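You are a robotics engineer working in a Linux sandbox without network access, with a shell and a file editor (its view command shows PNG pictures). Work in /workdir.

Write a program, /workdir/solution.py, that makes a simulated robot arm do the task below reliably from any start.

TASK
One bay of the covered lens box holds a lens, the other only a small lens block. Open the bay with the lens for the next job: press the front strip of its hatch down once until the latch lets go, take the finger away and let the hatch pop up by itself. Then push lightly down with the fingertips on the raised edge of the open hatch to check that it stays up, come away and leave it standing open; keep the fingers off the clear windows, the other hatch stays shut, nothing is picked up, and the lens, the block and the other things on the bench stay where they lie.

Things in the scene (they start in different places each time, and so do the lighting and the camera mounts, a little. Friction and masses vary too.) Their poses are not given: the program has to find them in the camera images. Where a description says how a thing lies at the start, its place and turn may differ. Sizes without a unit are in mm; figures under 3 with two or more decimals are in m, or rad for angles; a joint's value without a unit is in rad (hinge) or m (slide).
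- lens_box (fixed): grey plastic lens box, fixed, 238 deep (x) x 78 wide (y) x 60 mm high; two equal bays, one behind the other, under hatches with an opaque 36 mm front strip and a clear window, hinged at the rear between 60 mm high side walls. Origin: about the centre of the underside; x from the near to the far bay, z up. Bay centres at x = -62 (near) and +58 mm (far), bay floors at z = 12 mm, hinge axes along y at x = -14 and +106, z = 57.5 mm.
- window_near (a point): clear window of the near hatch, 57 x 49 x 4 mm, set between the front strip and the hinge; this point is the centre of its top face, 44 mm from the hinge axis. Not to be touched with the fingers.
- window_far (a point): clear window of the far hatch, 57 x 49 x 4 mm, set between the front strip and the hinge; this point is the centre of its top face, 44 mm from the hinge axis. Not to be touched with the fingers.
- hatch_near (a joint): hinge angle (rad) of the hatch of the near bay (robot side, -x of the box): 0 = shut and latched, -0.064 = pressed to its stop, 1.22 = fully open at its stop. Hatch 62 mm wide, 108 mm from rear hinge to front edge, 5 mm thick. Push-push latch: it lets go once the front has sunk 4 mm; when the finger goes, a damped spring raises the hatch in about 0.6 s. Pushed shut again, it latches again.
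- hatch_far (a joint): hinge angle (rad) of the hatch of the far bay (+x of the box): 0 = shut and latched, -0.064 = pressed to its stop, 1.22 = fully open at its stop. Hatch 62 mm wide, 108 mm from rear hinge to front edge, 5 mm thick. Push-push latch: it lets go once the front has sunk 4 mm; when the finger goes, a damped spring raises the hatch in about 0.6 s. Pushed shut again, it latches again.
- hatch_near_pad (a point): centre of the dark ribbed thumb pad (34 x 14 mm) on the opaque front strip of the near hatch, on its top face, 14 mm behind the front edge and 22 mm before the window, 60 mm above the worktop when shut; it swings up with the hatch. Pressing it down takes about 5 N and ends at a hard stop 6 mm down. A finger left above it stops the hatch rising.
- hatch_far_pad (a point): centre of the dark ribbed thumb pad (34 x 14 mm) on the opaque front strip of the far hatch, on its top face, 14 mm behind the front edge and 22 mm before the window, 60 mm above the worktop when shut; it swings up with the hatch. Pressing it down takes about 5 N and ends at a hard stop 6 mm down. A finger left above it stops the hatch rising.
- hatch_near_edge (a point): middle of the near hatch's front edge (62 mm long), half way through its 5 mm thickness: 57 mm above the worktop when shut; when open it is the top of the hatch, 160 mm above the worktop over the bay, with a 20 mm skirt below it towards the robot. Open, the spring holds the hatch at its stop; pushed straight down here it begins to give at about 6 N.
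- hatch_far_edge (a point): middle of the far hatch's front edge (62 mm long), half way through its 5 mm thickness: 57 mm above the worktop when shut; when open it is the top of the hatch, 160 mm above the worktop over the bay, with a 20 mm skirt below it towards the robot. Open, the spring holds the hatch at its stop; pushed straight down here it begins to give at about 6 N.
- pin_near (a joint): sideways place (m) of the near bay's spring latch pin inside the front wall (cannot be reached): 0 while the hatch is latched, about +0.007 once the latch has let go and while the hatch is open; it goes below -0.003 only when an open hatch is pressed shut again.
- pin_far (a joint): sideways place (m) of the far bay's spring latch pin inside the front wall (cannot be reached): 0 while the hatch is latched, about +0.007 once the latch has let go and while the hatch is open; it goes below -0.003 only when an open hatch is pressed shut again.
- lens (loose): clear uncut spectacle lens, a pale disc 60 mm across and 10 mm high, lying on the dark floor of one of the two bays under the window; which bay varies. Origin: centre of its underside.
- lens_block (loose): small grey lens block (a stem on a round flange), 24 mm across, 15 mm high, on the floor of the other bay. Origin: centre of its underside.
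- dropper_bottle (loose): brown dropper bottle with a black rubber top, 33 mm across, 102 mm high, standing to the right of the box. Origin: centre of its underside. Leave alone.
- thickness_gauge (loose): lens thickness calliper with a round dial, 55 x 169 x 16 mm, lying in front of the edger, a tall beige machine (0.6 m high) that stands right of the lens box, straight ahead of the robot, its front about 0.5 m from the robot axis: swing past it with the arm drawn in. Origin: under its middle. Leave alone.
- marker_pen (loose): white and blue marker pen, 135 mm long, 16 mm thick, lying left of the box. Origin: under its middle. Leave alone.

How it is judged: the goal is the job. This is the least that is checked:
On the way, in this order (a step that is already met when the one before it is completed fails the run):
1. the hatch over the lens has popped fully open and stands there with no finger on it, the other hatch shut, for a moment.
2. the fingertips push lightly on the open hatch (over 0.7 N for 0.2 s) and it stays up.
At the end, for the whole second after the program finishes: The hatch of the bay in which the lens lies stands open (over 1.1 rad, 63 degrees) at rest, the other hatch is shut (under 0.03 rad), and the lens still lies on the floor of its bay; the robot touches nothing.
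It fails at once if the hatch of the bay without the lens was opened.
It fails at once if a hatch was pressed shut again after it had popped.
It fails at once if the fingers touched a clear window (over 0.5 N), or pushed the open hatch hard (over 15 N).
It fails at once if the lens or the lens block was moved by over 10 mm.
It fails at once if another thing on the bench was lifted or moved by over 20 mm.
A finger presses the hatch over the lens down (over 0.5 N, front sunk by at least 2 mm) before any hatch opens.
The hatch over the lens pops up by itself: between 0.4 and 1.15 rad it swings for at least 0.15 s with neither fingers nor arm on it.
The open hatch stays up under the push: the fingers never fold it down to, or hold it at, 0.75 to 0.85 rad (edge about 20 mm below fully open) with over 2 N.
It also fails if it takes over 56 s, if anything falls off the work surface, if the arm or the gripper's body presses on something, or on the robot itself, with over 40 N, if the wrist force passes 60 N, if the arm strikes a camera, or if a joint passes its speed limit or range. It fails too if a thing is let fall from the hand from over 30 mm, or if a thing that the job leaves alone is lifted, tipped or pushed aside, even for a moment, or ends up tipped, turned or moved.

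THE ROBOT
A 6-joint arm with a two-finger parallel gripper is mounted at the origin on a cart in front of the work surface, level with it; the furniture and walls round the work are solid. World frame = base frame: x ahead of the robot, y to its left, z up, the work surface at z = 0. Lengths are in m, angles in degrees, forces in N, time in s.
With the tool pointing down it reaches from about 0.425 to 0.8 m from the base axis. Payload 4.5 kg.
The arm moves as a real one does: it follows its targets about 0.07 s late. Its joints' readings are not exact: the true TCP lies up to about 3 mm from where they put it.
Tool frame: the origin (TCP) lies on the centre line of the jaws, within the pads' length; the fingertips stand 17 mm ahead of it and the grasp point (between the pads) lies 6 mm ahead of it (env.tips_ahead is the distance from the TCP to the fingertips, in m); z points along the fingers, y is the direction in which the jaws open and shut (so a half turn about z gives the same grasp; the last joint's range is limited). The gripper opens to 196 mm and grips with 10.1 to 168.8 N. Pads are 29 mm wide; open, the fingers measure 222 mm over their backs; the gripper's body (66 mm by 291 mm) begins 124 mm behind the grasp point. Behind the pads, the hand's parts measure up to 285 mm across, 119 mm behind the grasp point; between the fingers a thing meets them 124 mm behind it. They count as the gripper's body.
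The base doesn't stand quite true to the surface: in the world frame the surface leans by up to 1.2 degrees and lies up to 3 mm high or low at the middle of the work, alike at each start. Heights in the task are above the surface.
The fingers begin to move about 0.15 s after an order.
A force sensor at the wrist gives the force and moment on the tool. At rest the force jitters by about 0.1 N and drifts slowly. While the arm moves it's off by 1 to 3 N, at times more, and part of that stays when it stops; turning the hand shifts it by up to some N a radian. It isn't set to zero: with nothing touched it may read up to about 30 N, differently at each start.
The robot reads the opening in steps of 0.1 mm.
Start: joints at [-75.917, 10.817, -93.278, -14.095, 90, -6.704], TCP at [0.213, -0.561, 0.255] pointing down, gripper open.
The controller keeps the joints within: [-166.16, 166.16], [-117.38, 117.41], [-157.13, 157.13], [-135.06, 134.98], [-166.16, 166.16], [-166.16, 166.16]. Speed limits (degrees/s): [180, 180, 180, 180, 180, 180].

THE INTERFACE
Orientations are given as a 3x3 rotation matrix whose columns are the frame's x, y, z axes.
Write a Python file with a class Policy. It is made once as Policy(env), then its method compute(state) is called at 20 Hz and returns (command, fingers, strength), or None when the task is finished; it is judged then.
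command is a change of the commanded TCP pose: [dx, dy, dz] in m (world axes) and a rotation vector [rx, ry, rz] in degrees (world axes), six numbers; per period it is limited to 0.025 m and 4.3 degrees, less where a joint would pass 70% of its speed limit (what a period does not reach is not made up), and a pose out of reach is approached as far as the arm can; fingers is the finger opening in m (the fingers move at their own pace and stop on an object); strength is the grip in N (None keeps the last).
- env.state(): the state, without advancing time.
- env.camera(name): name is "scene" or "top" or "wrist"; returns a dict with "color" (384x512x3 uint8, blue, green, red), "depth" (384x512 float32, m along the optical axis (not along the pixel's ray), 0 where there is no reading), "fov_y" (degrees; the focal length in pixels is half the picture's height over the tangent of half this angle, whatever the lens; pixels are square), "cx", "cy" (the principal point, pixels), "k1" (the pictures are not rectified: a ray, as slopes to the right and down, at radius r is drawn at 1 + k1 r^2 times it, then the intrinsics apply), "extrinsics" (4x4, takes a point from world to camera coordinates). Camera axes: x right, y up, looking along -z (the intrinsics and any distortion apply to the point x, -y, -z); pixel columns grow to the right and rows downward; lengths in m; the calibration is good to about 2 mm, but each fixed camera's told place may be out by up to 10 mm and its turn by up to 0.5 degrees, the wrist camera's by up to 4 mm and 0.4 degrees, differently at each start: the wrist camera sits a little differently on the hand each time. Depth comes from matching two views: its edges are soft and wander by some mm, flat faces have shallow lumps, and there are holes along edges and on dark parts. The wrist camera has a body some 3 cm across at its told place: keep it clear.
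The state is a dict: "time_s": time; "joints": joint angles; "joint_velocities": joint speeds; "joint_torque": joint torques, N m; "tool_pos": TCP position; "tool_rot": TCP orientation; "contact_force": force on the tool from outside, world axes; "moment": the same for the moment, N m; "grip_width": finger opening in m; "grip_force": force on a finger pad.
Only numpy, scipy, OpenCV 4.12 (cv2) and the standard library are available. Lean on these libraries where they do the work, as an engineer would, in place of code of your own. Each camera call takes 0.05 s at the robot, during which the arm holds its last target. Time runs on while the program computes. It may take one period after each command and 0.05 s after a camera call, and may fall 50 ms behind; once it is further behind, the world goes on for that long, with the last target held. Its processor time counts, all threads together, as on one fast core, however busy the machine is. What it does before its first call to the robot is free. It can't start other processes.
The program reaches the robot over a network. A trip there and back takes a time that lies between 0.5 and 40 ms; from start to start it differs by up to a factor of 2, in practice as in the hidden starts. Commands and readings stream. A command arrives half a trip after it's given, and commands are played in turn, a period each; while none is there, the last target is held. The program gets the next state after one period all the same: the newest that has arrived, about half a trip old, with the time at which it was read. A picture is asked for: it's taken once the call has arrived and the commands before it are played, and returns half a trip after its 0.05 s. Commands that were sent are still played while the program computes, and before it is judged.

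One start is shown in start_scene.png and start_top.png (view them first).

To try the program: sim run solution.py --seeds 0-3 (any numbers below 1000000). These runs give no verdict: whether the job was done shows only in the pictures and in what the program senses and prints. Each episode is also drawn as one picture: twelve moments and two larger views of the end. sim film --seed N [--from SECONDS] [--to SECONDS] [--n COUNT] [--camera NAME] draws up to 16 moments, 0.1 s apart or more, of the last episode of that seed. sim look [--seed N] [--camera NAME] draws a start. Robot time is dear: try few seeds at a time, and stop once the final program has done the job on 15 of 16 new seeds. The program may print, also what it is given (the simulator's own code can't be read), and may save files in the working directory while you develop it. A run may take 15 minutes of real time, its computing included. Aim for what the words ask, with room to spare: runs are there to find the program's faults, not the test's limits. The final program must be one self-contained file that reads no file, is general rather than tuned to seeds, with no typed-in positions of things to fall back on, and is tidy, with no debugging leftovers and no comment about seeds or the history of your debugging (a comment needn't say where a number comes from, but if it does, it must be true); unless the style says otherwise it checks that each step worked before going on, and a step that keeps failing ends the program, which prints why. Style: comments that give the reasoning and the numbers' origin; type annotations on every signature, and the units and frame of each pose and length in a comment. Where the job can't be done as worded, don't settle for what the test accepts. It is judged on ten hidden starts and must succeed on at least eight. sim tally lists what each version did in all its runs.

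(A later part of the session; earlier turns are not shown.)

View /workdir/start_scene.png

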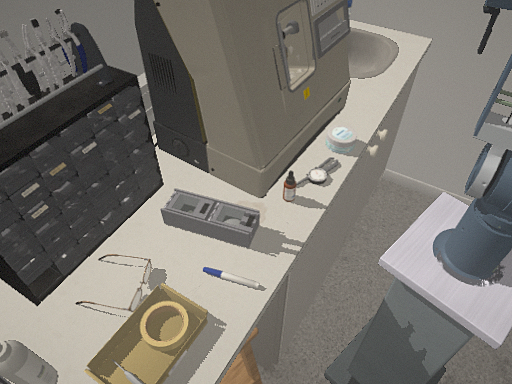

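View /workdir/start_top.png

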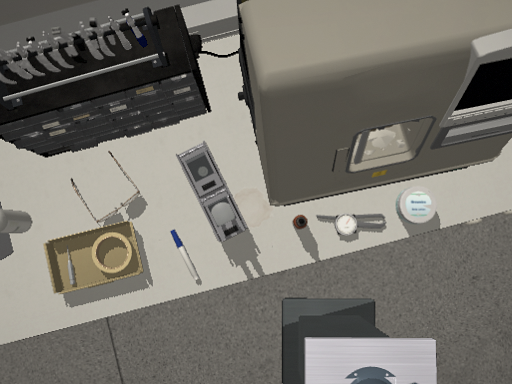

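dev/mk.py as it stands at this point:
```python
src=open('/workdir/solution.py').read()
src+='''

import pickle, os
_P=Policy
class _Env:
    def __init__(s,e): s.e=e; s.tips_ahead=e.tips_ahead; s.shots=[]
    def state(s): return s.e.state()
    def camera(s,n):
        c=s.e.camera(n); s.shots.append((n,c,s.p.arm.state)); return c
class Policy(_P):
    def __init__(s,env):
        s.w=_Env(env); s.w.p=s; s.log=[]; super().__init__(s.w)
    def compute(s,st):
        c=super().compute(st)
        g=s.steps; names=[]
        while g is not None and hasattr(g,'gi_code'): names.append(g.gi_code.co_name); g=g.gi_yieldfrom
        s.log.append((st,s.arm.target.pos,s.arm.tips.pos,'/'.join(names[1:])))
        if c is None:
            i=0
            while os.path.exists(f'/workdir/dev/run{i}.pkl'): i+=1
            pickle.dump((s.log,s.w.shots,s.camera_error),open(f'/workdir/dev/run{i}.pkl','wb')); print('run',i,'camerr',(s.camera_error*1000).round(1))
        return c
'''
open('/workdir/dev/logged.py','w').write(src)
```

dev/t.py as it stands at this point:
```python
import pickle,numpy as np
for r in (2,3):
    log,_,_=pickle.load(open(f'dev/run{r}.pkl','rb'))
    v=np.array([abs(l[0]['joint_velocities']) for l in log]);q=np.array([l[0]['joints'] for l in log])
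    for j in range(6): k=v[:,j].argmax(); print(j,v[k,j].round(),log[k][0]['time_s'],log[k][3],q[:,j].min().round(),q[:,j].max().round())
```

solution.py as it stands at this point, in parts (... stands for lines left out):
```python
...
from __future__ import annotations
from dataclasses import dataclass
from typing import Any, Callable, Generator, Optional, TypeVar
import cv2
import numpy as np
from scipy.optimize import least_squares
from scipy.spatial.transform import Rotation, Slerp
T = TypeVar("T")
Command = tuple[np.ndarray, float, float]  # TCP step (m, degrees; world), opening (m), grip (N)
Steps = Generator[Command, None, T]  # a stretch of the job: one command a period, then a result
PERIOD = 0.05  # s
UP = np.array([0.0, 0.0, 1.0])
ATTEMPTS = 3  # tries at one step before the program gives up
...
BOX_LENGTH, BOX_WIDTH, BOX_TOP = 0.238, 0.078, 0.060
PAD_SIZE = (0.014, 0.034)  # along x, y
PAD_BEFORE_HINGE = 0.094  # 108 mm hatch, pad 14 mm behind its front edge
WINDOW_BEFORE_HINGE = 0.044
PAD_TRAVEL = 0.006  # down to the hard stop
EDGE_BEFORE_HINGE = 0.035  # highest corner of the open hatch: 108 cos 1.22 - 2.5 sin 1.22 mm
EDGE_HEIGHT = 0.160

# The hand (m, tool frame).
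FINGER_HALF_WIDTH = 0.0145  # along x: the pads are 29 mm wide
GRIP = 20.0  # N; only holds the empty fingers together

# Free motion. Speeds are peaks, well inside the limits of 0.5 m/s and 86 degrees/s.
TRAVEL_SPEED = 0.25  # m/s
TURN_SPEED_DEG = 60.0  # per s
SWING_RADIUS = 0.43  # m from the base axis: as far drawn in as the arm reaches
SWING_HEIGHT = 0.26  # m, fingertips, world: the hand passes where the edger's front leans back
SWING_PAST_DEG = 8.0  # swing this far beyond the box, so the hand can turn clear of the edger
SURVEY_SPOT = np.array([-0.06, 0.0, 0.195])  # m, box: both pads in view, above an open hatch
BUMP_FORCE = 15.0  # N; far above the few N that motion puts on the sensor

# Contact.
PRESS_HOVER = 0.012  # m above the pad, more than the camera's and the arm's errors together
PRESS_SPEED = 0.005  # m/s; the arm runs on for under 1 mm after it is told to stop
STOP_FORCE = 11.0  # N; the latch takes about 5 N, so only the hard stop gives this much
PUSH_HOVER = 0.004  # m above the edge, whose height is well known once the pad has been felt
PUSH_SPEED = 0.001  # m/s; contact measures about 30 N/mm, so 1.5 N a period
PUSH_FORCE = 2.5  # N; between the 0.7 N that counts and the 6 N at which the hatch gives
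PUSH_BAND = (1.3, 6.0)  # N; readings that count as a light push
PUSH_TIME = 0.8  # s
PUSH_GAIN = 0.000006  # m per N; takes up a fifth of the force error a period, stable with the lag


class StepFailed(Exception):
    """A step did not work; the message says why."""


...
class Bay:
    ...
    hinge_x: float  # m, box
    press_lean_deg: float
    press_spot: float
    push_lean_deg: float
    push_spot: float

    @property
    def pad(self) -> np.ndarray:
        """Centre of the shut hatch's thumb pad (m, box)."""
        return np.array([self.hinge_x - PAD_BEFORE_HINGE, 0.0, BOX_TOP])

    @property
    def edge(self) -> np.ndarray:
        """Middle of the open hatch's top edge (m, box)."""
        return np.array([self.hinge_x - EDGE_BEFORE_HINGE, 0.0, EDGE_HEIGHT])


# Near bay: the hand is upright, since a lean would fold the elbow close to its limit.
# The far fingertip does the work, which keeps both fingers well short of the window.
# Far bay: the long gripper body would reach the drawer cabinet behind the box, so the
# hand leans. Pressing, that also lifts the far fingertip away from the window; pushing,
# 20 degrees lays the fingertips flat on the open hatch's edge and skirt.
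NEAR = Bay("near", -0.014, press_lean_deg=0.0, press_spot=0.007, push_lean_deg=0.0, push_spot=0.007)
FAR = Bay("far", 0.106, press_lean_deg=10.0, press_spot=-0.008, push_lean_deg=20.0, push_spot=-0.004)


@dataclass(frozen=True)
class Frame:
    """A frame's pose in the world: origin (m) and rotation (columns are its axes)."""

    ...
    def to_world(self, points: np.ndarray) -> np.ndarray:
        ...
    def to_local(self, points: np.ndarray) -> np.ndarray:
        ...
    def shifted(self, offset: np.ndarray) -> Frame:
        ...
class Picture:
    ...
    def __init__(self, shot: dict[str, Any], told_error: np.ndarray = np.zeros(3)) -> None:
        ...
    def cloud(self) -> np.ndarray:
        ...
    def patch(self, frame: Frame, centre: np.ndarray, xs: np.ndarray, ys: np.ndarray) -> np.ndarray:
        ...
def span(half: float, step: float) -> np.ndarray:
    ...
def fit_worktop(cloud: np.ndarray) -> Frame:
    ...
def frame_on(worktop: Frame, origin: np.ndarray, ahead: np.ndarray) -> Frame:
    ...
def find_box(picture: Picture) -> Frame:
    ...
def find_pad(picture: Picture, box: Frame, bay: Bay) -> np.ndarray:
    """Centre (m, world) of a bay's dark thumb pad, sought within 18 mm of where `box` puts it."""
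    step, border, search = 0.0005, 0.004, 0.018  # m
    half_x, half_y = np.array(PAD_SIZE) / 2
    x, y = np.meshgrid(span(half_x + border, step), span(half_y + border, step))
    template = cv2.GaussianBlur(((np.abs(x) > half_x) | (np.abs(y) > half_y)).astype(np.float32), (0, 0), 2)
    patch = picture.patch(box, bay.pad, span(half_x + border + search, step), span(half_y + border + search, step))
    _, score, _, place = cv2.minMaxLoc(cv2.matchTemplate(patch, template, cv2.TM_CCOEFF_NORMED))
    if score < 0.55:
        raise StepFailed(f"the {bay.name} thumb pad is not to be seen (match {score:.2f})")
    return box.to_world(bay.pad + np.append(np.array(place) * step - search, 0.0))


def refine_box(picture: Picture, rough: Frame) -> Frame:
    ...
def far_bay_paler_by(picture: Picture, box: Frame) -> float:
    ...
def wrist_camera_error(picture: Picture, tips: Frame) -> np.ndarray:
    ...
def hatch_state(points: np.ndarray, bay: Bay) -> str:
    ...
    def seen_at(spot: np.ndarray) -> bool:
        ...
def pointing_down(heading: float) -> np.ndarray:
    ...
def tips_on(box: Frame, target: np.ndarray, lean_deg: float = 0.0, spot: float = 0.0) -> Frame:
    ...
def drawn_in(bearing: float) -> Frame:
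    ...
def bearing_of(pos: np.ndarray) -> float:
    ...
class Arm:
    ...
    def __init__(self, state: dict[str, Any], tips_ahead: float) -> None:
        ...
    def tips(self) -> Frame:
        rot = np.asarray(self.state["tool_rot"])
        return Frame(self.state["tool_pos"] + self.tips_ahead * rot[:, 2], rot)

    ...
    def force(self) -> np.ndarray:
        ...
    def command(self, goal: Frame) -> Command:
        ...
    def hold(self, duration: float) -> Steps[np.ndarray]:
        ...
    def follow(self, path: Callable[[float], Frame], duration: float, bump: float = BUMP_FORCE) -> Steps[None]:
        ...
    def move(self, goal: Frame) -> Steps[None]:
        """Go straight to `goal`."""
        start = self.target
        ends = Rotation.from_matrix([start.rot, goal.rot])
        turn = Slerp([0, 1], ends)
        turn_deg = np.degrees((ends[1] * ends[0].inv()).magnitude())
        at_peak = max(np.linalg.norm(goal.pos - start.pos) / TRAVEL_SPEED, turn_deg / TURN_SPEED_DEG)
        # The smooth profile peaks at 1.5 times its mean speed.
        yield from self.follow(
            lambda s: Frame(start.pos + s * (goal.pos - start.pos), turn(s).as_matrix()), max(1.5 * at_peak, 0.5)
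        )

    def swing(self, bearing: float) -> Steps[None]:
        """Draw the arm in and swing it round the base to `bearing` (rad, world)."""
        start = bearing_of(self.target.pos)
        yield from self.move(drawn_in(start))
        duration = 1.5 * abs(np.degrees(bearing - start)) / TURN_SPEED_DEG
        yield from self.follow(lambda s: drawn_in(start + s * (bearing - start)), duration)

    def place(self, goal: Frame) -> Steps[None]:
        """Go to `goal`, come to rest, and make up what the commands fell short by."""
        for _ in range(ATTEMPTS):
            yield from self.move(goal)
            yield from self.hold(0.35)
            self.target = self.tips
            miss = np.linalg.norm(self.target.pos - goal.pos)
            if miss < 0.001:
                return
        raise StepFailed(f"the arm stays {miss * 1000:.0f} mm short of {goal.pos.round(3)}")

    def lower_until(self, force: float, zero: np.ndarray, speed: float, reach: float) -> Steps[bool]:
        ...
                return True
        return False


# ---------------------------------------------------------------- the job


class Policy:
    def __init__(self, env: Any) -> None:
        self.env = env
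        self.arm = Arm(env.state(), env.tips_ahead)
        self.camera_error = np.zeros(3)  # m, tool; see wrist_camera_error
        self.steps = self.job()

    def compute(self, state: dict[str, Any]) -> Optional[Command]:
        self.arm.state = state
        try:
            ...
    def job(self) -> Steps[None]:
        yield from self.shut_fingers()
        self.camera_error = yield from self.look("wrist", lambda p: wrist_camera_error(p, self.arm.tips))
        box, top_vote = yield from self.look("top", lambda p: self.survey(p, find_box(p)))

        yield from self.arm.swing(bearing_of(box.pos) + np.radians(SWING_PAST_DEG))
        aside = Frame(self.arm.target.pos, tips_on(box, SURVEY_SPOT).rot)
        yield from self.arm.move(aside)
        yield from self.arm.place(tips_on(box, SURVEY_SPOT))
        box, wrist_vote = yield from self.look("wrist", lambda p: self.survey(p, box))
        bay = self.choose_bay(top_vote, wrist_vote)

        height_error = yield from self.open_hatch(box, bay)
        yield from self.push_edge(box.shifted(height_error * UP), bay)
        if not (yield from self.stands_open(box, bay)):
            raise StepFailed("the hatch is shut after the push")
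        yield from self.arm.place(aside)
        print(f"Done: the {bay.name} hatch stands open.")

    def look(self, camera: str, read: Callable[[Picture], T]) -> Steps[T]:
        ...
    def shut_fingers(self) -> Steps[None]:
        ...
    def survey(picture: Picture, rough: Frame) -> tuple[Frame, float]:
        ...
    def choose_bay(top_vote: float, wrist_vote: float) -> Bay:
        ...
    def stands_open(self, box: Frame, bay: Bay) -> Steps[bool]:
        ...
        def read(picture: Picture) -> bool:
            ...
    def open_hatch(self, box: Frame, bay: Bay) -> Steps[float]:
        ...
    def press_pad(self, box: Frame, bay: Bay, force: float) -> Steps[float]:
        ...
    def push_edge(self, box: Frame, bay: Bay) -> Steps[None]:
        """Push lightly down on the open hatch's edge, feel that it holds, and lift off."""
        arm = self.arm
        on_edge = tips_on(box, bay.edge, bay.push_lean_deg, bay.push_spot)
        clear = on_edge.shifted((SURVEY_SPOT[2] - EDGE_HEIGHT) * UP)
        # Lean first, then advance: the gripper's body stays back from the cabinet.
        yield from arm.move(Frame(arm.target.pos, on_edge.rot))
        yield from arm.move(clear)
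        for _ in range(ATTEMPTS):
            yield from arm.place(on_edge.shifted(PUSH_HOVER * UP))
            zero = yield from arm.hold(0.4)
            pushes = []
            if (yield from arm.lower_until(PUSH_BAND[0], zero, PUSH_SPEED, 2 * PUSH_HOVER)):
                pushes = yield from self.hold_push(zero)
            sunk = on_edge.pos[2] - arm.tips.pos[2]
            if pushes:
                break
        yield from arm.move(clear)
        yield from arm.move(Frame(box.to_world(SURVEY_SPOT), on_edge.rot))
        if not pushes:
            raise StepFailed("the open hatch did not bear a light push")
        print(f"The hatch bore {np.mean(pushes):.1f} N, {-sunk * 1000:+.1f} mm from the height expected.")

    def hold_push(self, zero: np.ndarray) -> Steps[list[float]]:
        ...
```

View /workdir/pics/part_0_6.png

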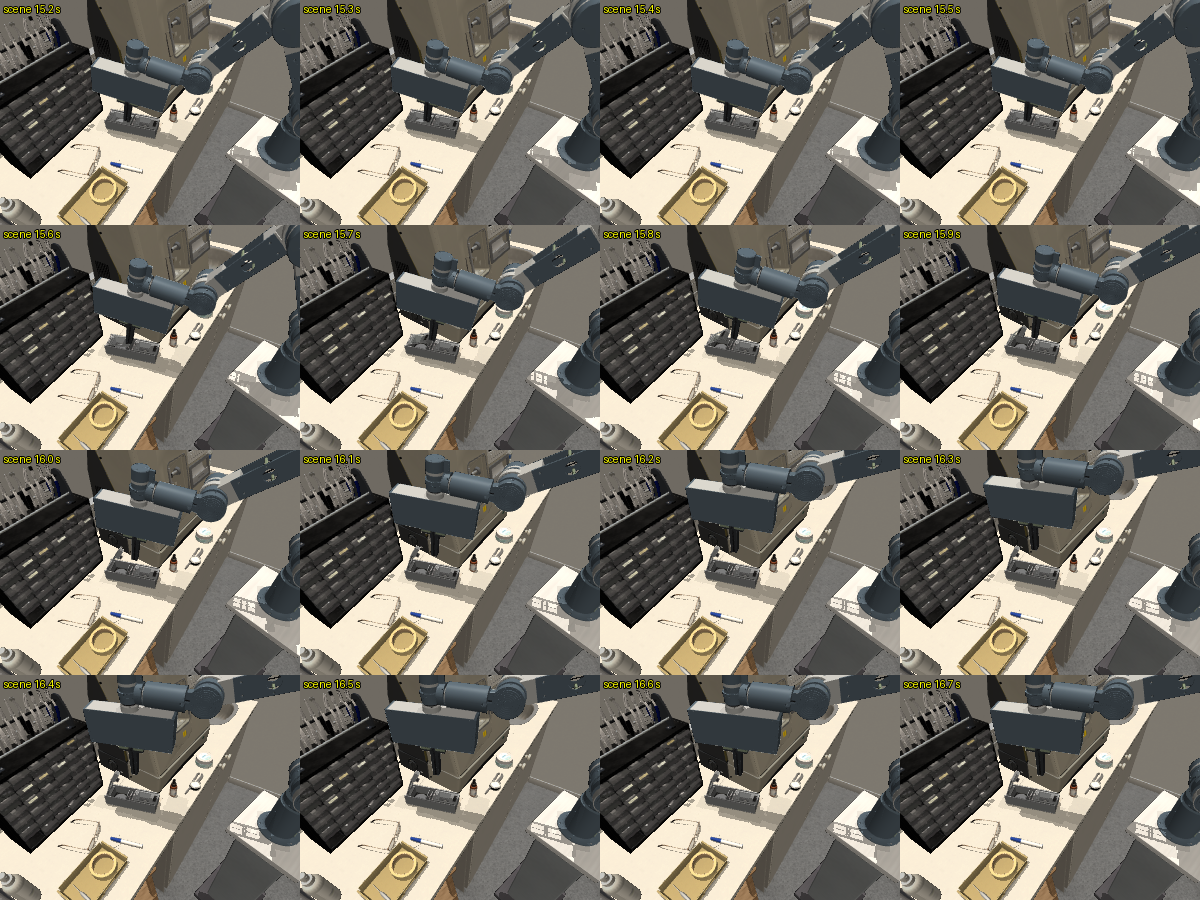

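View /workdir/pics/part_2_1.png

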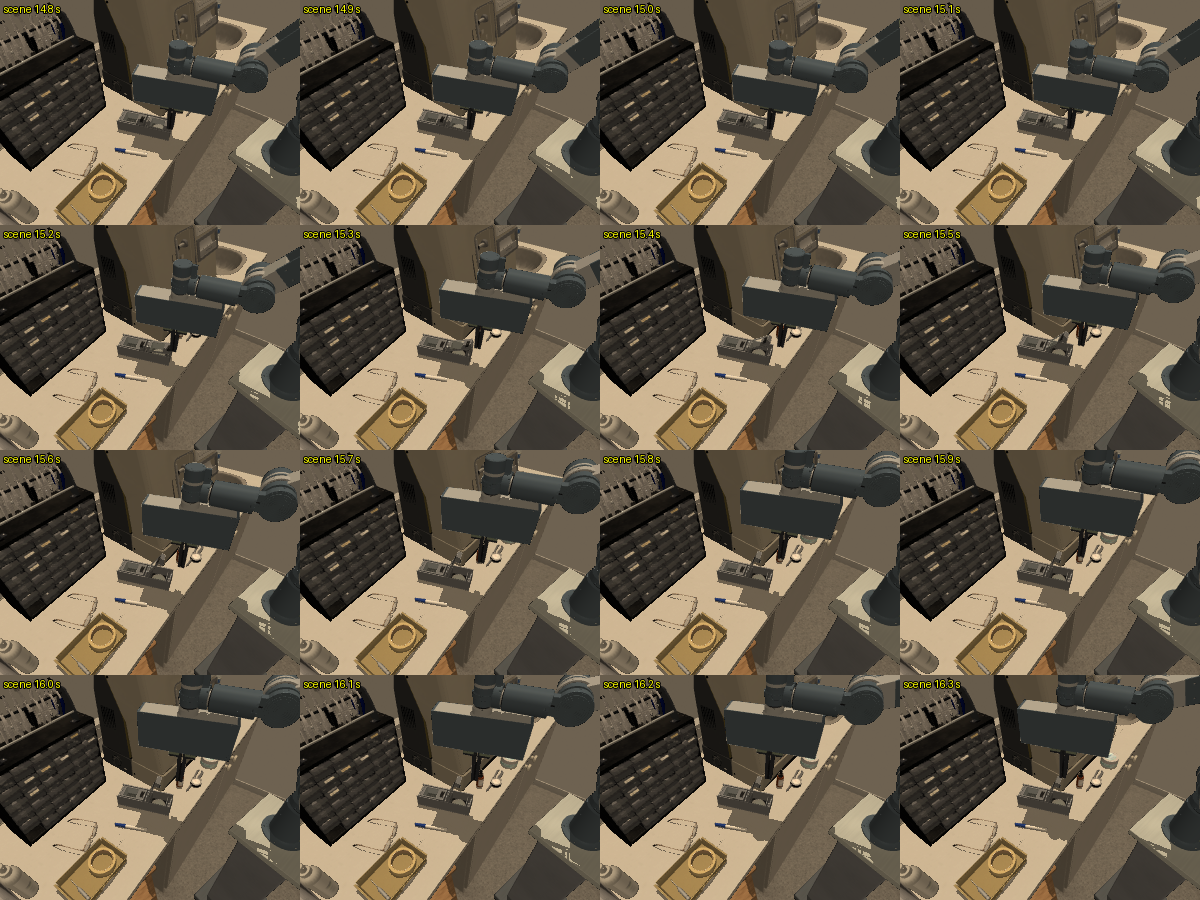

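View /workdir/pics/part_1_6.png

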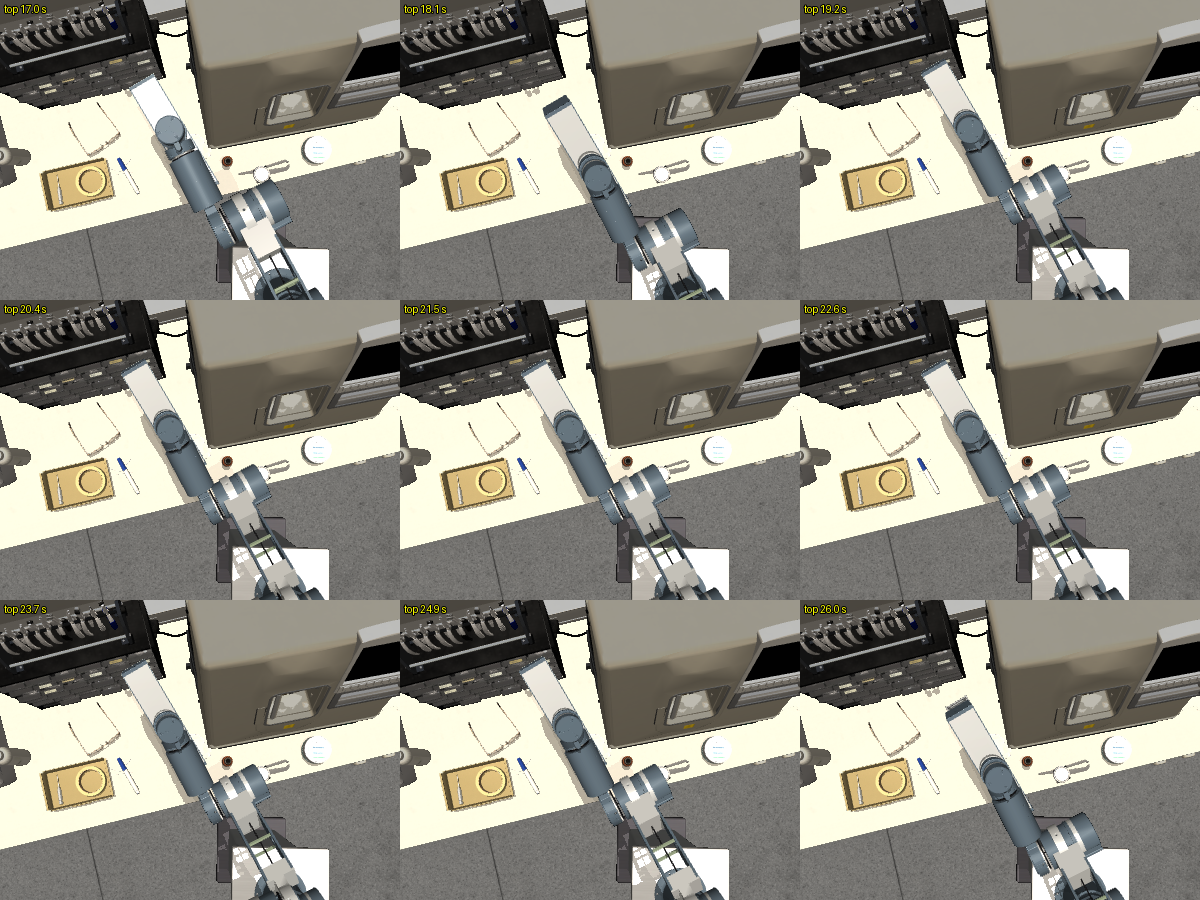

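```bash
cd /workdir; python3 - <<'E'
s=open('solution.py').read()
def rep(a,b):
    global s
    assert s.count(a)==1,a
    s=s.replace(a,b)
rep('''TURN_SPEED_DEG = 60.0  # per s
''','''TURN_SPEED_DEG = 40.0  # per s; leaning the hand turns joint 4 about twice as fast as this
SWING_SPEED_DEG = 60.0  # per s, round the base
''')
rep("abs(np.degrees(bearing - start)) / TURN_SPEED_DEG","abs(np.degrees(bearing - start)) / SWING_SPEED_DEG")
rep("PUSH_GAIN = 0.000006  # m per N; takes up a fifth of the force error a period, stable with the lag","PUSH_GAIN = 0.000012  # m per N and period; takes up about a third of the error, stable with the lag")
rep("PUSH_SPEED = 0.001  # m/s; contact measures about 30 N/mm, so 1.5 N a period","PUSH_SPEED = 0.001  # m/s; contact measures up to about 30 N/mm, so 1.5 N a period")
rep('''sought within 18 mm of where `box` puts it."""
    step, border, search = 0.0005, 0.004, 0.018  # m''','''sought round where `box` puts it."""
    # The search covers the top camera's error: 10 mm, and 0.5 degrees over 1.3 m.
    step, border, search = 0.0005, 0.004, 0.025  # m''')
rep("if miss < 0.001:","if miss < 0.0015:")
rep('''class Policy:
    def __init__''','''class Policy:
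    """Runs the job as a generator that yields one command a period. `box` is the box frame (world)."""

    def __init__''')
rep('''np.ndarray:
        return points @ self.rot.T''','''np.ndarray:
        """Points (m) from this frame to the world."""
        return points @ self.rot.T''')
rep('''np.ndarray:
        return (points - self.pos)''','''np.ndarray:
        """Points (m) from the world to this frame."""
        return (points - self.pos)''')
rep('''Frame:
        rot = np.asarray(self.state''','''Frame:
        """The fingertips' pose as the joints read it (world)."""
        rot = np.asarray(self.state''')
rep('''        aside = Frame(''','''        # The hand makes its quarter turn while still drawn in; it also parks there at the end.
        aside = Frame(''')
rep('''            sunk = on_edge.pos[2] - arm.tips.pos[2]
''','''            above = arm.tips.pos[2] - on_edge.pos[2]  # m
''')
rep("{-sunk * 1000","{above * 1000")
open('solution.py','w').write(s)
E
cat > dev/t.py <<'E'
import sys,pickle,time,numpy as np; sys.path.insert(0,'.')
from solution import *
rng=np.random.default_rng(0)
for r in range(4):
    log,shots,ce=pickle.load(open(f'dev/run{r}.pkl','rb'))
    p=Picture(shots[1][1]); b=refine_box(p,find_box(p)); p=Picture(shots[2][1],shots[2][2]['tool_rot']@ce)
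    t=time.time(); w=refine_box(p,b); t=time.time()-t; e=[]
    for a in np.arange(0,6.28,.4):
        e.append(np.linalg.norm(refine_box(p,w.shifted(.022*np.array([np.cos(a),np.sin(a),0]))).pos-w.pos))
    print(((w.pos-b.pos)*1000).round(1),round(max(e)*1000,2),round(t,3))
E
python3 dev/t.py; python3 dev/mk.py; sim run dev/logged.py --seeds 100-103
```

```text
[-4.9  1.2  0.7] 0.29 0.023
[1.3 7.  6.2] 0.4 0.02
[1.3 7.  6.2] 0.4 0.015
[  8.2 -10.    2.9] 0.2 0.017
seed 100: ran (31.02 s)
  peaks (forces smoothed over 0.04 s; joint_speed as a share of its limit): {'wrist_N': 15.57, 'joint_speed': 0.56}
  printed:
    The lens is in the far bay (far bay paler by +0.53 from the top, +0.67 from the wrist).
    Pressed the pad to its stop, +0.2 mm from the height expected.
    The hatch bore 3.0 N, +0.1 mm from the height expected.
    Done: the far hatch stands open.
    run 7 camerr [-1.8 -1.3  0. ]
seed 101: ran (29.96 s)
  peaks (forces smoothed over 0.04 s; joint_speed as a share of its limit): {'wrist_N': 18.52, 'joint_speed': 0.6}
  printed:
    The lens is in the far bay (far bay paler by +0.76 from the top, +0.74 from the wrist).
    Pressed the pad to its stop, -0.1 mm from the height expected.
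    The hatch bore 2.9 N, +0.2 mm from the height expected.
    Done: the far hatch stands open.
    run 6 camerr [-1.8 -0.7  0. ]
seed 102: ran (29.37 s)
  peaks (forces smoothed over 0.04 s; joint_speed as a share of its limit): {'wrist_N': 15.58, 'joint_speed': 0.33}
  printed:
    The lens is in the near bay (far bay paler by -0.63 from the top, -0.71 from the wrist).
    Pressed the pad to its stop, +4.6 mm from the height expected.
    The hatch bore 2.6 N, -0.2 mm from the height expected.
    Done: the near hatch stands open.
    run 4 camerr [ 3.3 -1.1  0. ]
seed 103: ran (30.32 s)
  peaks (forces smoothed over 0.04 s; joint_speed as a share of its limit): {'wrist_N': 17.92, 'joint_speed': 0.33}
  printed:
    The lens is in the near bay (far bay paler by -0.74 from the top, -0.60 from the wrist).
    Pressed the pad to its stop, +1.4 mm from the height expected.
    The hatch bore 2.8 N, -0.1 mm from the height expected.
    Done: the near hatch stands open.
    run 5 camerr [-1.   0.9  0. ]
seed 100 drawn, picture: /workdir/pics/film_17_100.png
seed 101 drawn, picture: /workdir/pics/film_17_101.png
seed 102 drawn, picture: /workdir/pics/film_17_102.png
seed 103 drawn, picture: /workdir/pics/film_17_103.png
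4 run
```

```bash
cd /workdir; cat > dev/t.py <<'E'
import pickle,numpy as np,subprocess,cv2
rows=[]
for r,seed in ((7,100),(6,101),(4,102),(5,103)):
    log,_,_=pickle.load(open(f'dev/run{r}.pkl','rb'))
    v=np.array([abs(l[0]['joint_velocities']) for l in log]);q=np.array([l[0]['joints'] for l in log])
    k,j=np.unravel_index(v.argmax(),v.shape); print(j,v[k,j].round(),log[k][3],q.min(0).round())
    t1=[l[0]['time_s'] for l in log if 'press_pad/lower' in l[3]][-10]; t2=[l[0]['time_s'] for l in log if 'hold_push' in l[3]][-3]
    o=subprocess.run(f'sim film --seed {seed} --from {t1} --to {t2} --n 2 --camera wrist',shell=True,capture_output=True,text=True).stdout
    im=cv2.imread(o.split()[-1]); h=im.shape[0]; rows.append(im[int(h*.3):int(h*.72)])
a=np.vstack(rows); cv2.imwrite('dev/a.png',cv2.resize((255*(a/255.)**.6).astype('u1'),None,fx=1.5,fy=1.5,interpolation=cv2.INTER_CUBIC))
E
python3 dev/t.py
```

View /workdir/dev/a.png

```text
3 101.0 open_hatch/press_pad/move/follow [ -79.  -17. -129.  -63.   90. -111.]
3 107.0 open_hatch/press_pad/move/follow [ -79.  -17. -136.  -68.   90.  -91.]
0 60.0 swing/follow [ -79.  -17. -130.  -54.   90.  -98.]
0 59.0 swing/follow [ -79.  -17. -128.  -53.   90. -105.]
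```

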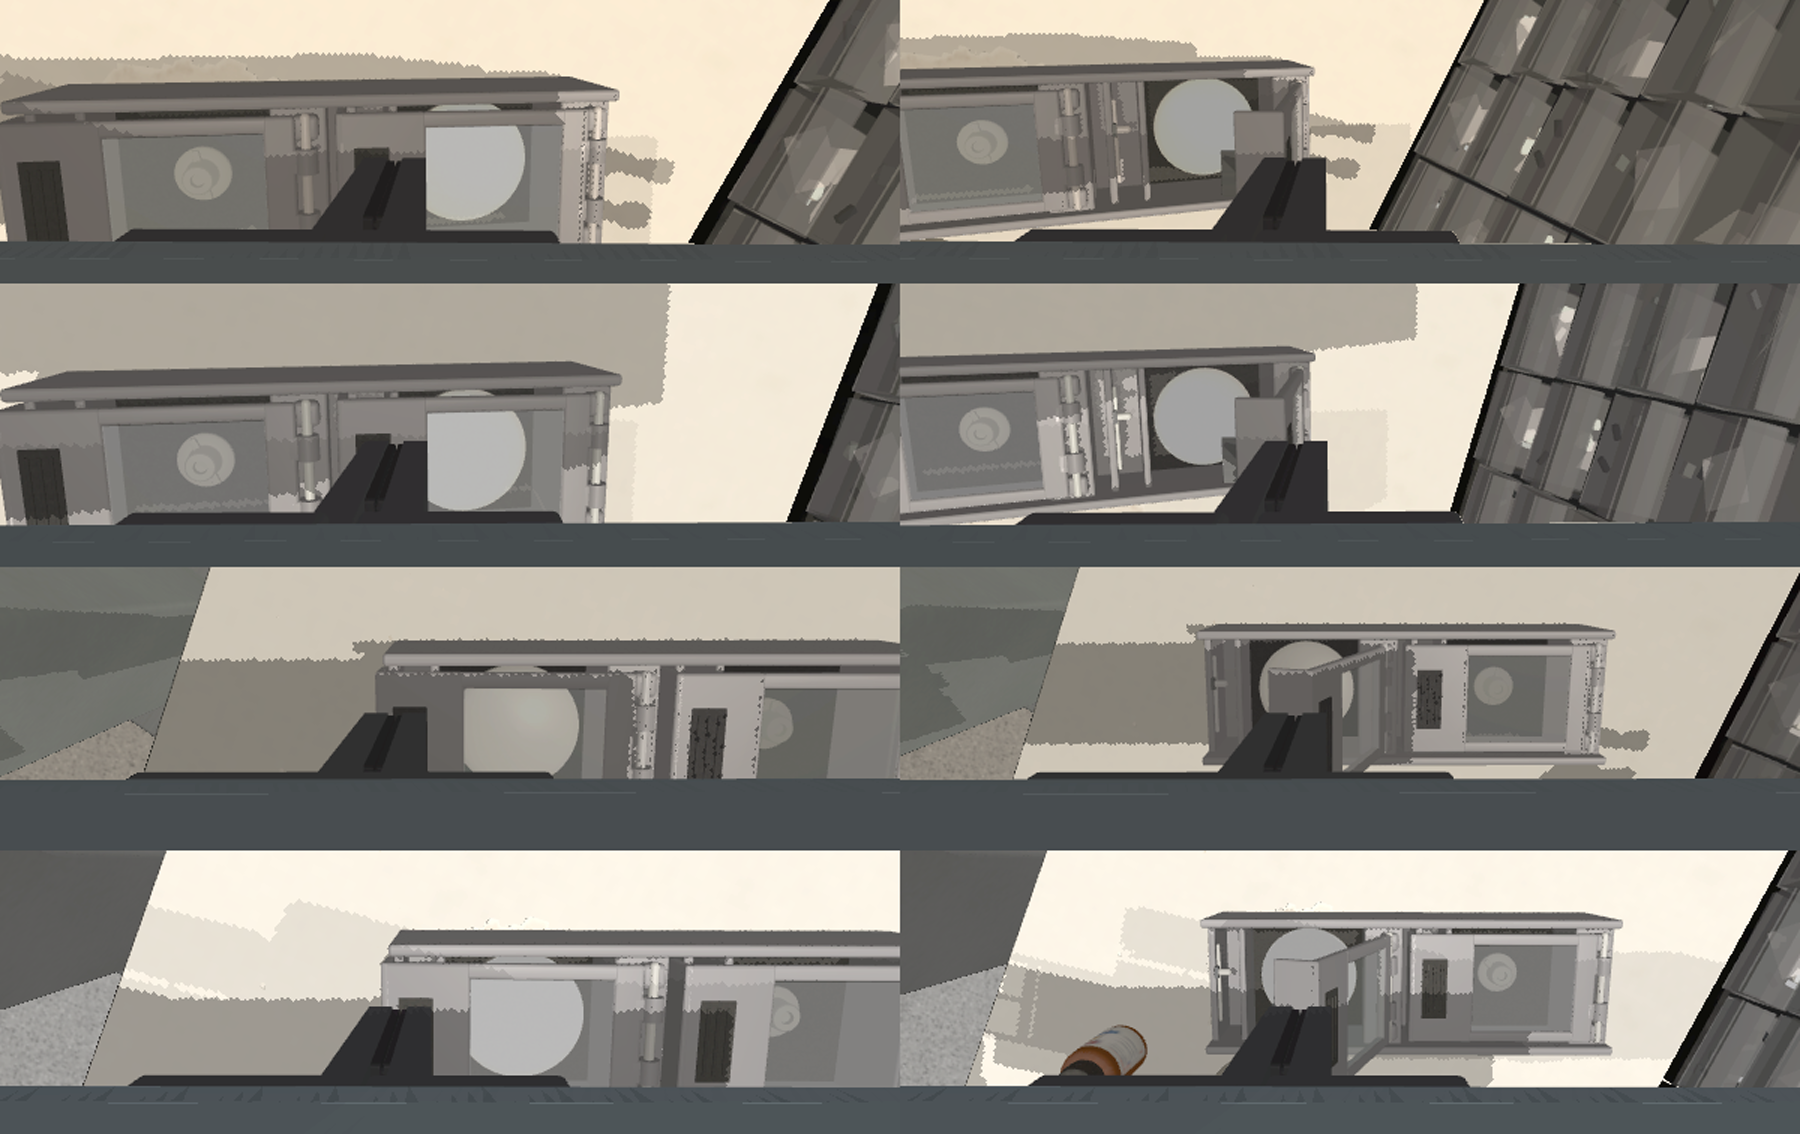

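```bash
cd /workdir; python3 - <<'E'
s=open('solution.py').read()
def rep(a,b):
    global s
    assert s.count(a)==1,a
    s=s.replace(a,b)
rep("press_spot=-0.008","press_spot=-0.005")
rep('''        at_peak = max(np.linalg.norm(goal.pos - start.pos) / TRAVEL_SPEED, turn_deg / TURN_SPEED_DEG)
        # The smooth profile peaks at 1.5 times its mean speed.
''','''        # Travel and turn add up in the joints; the smooth profile peaks at 1.5 times its mean speed.
        at_peak = np.linalg.norm(goal.pos - start.pos) / TRAVEL_SPEED + turn_deg / TURN_SPEED_DEG
''')
open('solution.py','w').write(s)
E
sim run solution.py --seeds 200-207
```

```text
seed 200: ran (30.72 s)
  peaks (forces smoothed over 0.04 s; joint_speed as a share of its limit): {'wrist_N': 15.86, 'joint_speed': 0.45}
  printed:
    The lens is in the far bay (far bay paler by +0.72 from the top, +0.69 from the wrist).
    Pressed the pad to its stop, +1.5 mm from the height expected.
    The hatch bore 3.0 N, -0.1 mm from the height expected.
    Done: the far hatch stands open.
seed 201: ran (30.22 s)
  peaks (forces smoothed over 0.04 s; joint_speed as a share of its limit): {'wrist_N': 17.03, 'joint_speed': 0.33}
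  printed:
    The lens is in the near bay (far bay paler by -0.72 from the top, -0.70 from the wrist).
    Pressed the pad to its stop, +0.9 mm from the height expected.
    The hatch bore 2.9 N, -0.2 mm from the height expected.
    Done: the near hatch stands open.
seed 202: ran (31.37 s)
  peaks (forces smoothed over 0.04 s; joint_speed as a share of its limit): {'wrist_N': 16.97, 'joint_speed': 0.45}
  printed:
    The lens is in the far bay (far bay paler by +0.74 from the top, +0.70 from the wrist).
    Pressed the pad to its stop, +1.6 mm from the height expected.
    The hatch bore 3.1 N, -0.3 mm from the height expected.
    Done: the far hatch stands open.
seed 203: ran (28.42 s)
  peaks (forces smoothed over 0.04 s; joint_speed as a share of its limit): {'wrist_N': 19.46, 'joint_speed': 0.38}
  printed:
    The lens is in the near bay (far bay paler by -0.78 from the top, -0.69 from the wrist).
    Pressed the pad to its stop, +4.7 mm from the height expected.
    The hatch bore 2.6 N, +0.2 mm from the height expected.
    Done: the near hatch stands open.
seed 204: ran (28.67 s)
  peaks (forces smoothed over 0.04 s; joint_speed as a share of its limit): {'wrist_N': 14.27, 'joint_speed': 0.38}
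  printed:
    The lens is in the near bay (far bay paler by -0.74 from the top, -0.74 from the wrist).
    Pressed the pad to its stop, +1.8 mm from the height expected.
    The hatch bore 2.8 N, +0.1 mm from the height expected.
    Done: the near hatch stands open.
seed 205: ran (30.07 s)
  peaks (forces smoothed over 0.04 s; joint_speed as a share of its limit): {'wrist_N': 17.99, 'joint_speed': 0.34}
  printed:
    The lens is in the near bay (far bay paler by -0.75 from the top, -0.71 from the wrist).
    Pressed the pad to its stop, -1.9 mm from the height expected.
    The hatch bore 2.7 N, -0.1 mm from the height expected.
    Done: the near hatch stands open.
seed 206: ran (30.02 s)
  peaks (forces smoothed over 0.04 s; joint_speed as a share of its limit): {'wrist_N': 18.47, 'joint_speed': 0.33}
  printed:
    The lens is in the near bay (far bay paler by -0.60 from the top, -0.72 from the wrist).
    Pressed the pad to its stop, +2.9 mm from the height expected.
    The hatch bore 2.7 N, -0.1 mm from the height expected.
    Done: the near hatch stands open.
seed 207: ran (29.77 s)
  peaks (forces smoothed over 0.04 s; joint_speed as a share of its limit): {'wrist_N': 16.15, 'joint_speed': 0.33}
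  printed:
    The lens is in the near bay (far bay paler by -0.80 from the top, -0.77 from the wrist).
    Pressed the pad to its stop, +0.6 mm from the height expected.
    The hatch bore 2.8 N, +0.1 mm from the height expected.
    Done: the near hatch stands open.
seed 200 drawn, picture: /workdir/pics/film_25_200.png
seed 201 drawn, picture: /workdir/pics/film_25_201.png
seed 202 drawn, picture: /workdir/pics/film_25_202.png
seed 203 drawn, picture: /workdir/pics/film_25_203.png
seed 204 drawn, picture: /workdir/pics/film_25_204.png
seed 205 drawn, picture: /workdir/pics/film_25_205.png
seed 206 drawn, picture: /workdir/pics/film_25_206.png
seed 207 drawn, picture: /workdir/pics/film_25_207.png
8 run
```

```bash
cd /workdir; sim run solution.py --seeds 208-215; sim tally; python3 - <<'E'
import cv2,glob,numpy as np
t=[]
for s in range(200,216):
    im=cv2.imread(glob.glob(f'pics/film_*_{s}.png')[0]); c=cv2.resize(im[780:980,740:990],None,fx=1.8,fy=1.8,interpolation=cv2.INTER_CUBIC); cv2.putText(c,str(s),(5,25),0,.8,(0,0,255),2); t.append(c)
cv2.imwrite('dev/a.png',np.vstack([np.hstack(t[i:i+4]) for i in range(0,16,4)]))
E
```

View /workdir/dev/a.png

```text
seed 208: ran (32.36 s)
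  peaks (forces smoothed over 0.04 s; joint_speed as a share of its limit): {'wrist_N': 15.51, 'joint_speed': 0.43}
  printed:
    The lens is in the far bay (far bay paler by +0.75 from the top, +0.71 from the wrist).
    Pressed the pad to its stop, -1.2 mm from the height expected.
    The hatch bore 3.0 N, -0.3 mm from the height expected.
    Done: the far hatch stands open.
seed 209: ran (31.22 s)
  peaks (forces smoothed over 0.04 s; joint_speed as a share of its limit): {'wrist_N': 16.06, 'joint_speed': 0.44}
  printed:
    The lens is in the far bay (far bay paler by +0.62 from the top, +0.73 from the wrist).
    Pressed the pad to its stop, -0.5 mm from the height expected.
    The hatch bore 3.0 N, -0.2 mm from the height expected.
    Done: the far hatch stands open.
seed 210: ran (30.17 s)
  peaks (forces smoothed over 0.04 s; joint_speed as a share of its limit): {'wrist_N': 16.46, 'joint_speed': 0.45}
  printed:
    The lens is in the far bay (far bay paler by +0.76 from the top, +0.74 from the wrist).
    Pressed the pad to its stop, +2.7 mm from the height expected.
    The hatch bore 2.9 N, -0.0 mm from the height expected.
    Done: the far hatch stands open.
seed 211: ran (29.52 s)
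  peaks (forces smoothed over 0.04 s; joint_speed as a share of its limit): {'wrist_N': 14.64, 'joint_speed': 0.35}
  printed:
    The lens is in the near bay (far bay paler by -0.77 from the top, -0.72 from the wrist).
    Pressed the pad to its stop, +0.9 mm from the height expected.
    The hatch bore 2.8 N, -0.1 mm from the height expected.
    Done: the near hatch stands open.
seed 212: ran (31.02 s)
  peaks (forces smoothed over 0.04 s; joint_speed as a share of its limit): {'wrist_N': 16.0, 'joint_speed': 0.44}
  printed:
    The lens is in the far bay (far bay paler by +0.57 from the top, +0.74 from the wrist).
    Pressed the pad to its stop, +0.3 mm from the height expected.
    The hatch bore 2.9 N, -0.1 mm from the height expected.
    Done: the far hatch stands open.
seed 213: ran (29.02 s)
  peaks (forces smoothed over 0.04 s; joint_speed as a share of its limit): {'wrist_N': 16.74, 'joint_speed': 0.35}
  printed:
    The lens is in the near bay (far bay paler by -0.52 from the top, -0.62 from the wrist).
    Pressed the pad to its stop, +0.3 mm from the height expected.
    The hatch bore 2.8 N, +0.1 mm from the height expected.
    Done: the near hatch stands open.
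seed 214: ran (29.16 s)
  peaks (forces smoothed over 0.04 s; joint_speed as a share of its limit): {'wrist_N': 17.27, 'joint_speed': 0.33}
  printed:
    The lens is in the near bay (far bay paler by -0.51 from the top, -0.75 from the wrist).
    Pressed the pad to its stop, +1.9 mm from the height expected.
    The hatch bore 2.8 N, -0.2 mm from the height expected.
    Done: the near hatch stands open.
seed 215: ran (31.07 s)
  peaks (forces smoothed over 0.04 s; joint_speed as a share of its limit): {'wrist_N': 14.7, 'joint_speed': 0.45}
  printed:
    The lens is in the far bay (far bay paler by +0.75 from the top, +0.74 from the wrist).
    Pressed the pad to its stop, +1.2 mm from the height expected.
    The hatch bore 2.9 N, +0.0 mm from the height expected.
    Done: the far hatch stands open.
seed 208 drawn, picture: /workdir/pics/film_33_208.png
seed 209 drawn, picture: /workdir/pics/film_33_209.png
seed 210 drawn, picture: /workdir/pics/film_33_210.png
seed 211 drawn, picture: /workdir/pics/film_33_211.png
seed 212 drawn, picture: /workdir/pics/film_33_212.png
seed 213 drawn, picture: /workdir/pics/film_33_213.png
seed 214 drawn, picture: /workdir/pics/film_33_214.png
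seed 215 drawn, picture: /workdir/pics/film_33_215.png
8 run
version 1, dev/cap.py: 8 runs, on seeds 0-7; peak wrist force 0 N, highest fall 0 mm, largest shift of a thing to be left alone 0 mm
version 2, dev/hover.py: 1 runs, on seeds 6; peak wrist force 1 N, highest fall 0 mm, largest shift of a thing to be left alone 0 mm
version 3, dev/logged.py: 2 runs, on seeds 0,6; peak wrist force 16 N, highest fall 0 mm, largest shift of a thing to be left alone 0 mm
version 4, dev/logged.py: 2 runs, on seeds 1,6; peak wrist force 19 N, highest fall 0 mm, largest shift of a thing to be left alone 0 mm
version 5, dev/logged.py: 4 runs, on seeds 100-103; peak wrist force 18 N, highest fall 0 mm, largest shift of a thing to be left alone 0 mm
version 6, solution.py as it stands: 16 runs, on seeds 200-215; peak wrist force 20 N, highest fall 0 mm, largest shift of a thing to be left alone 0 mm
```

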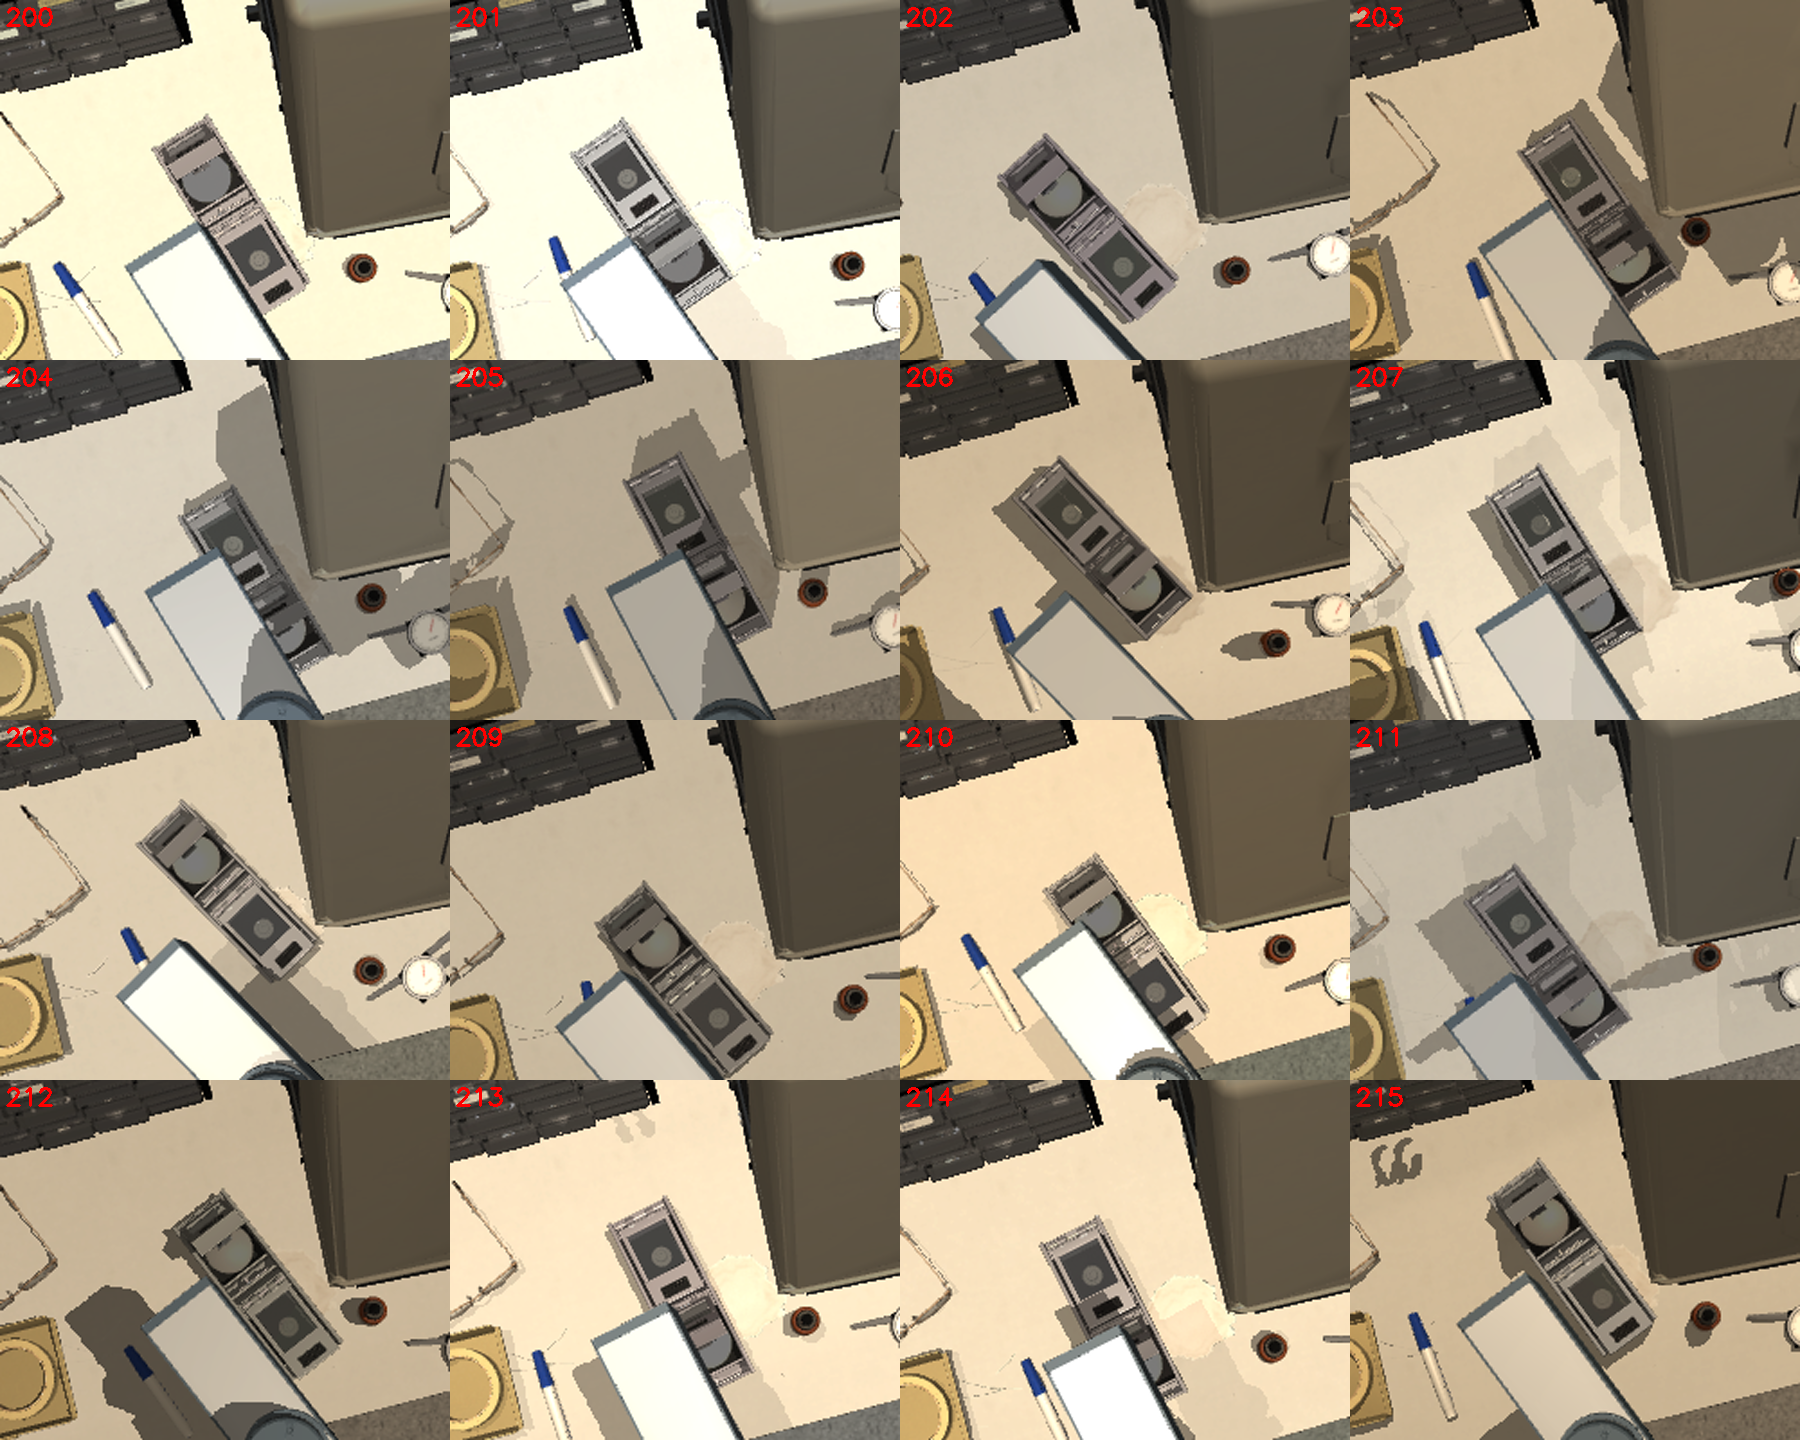

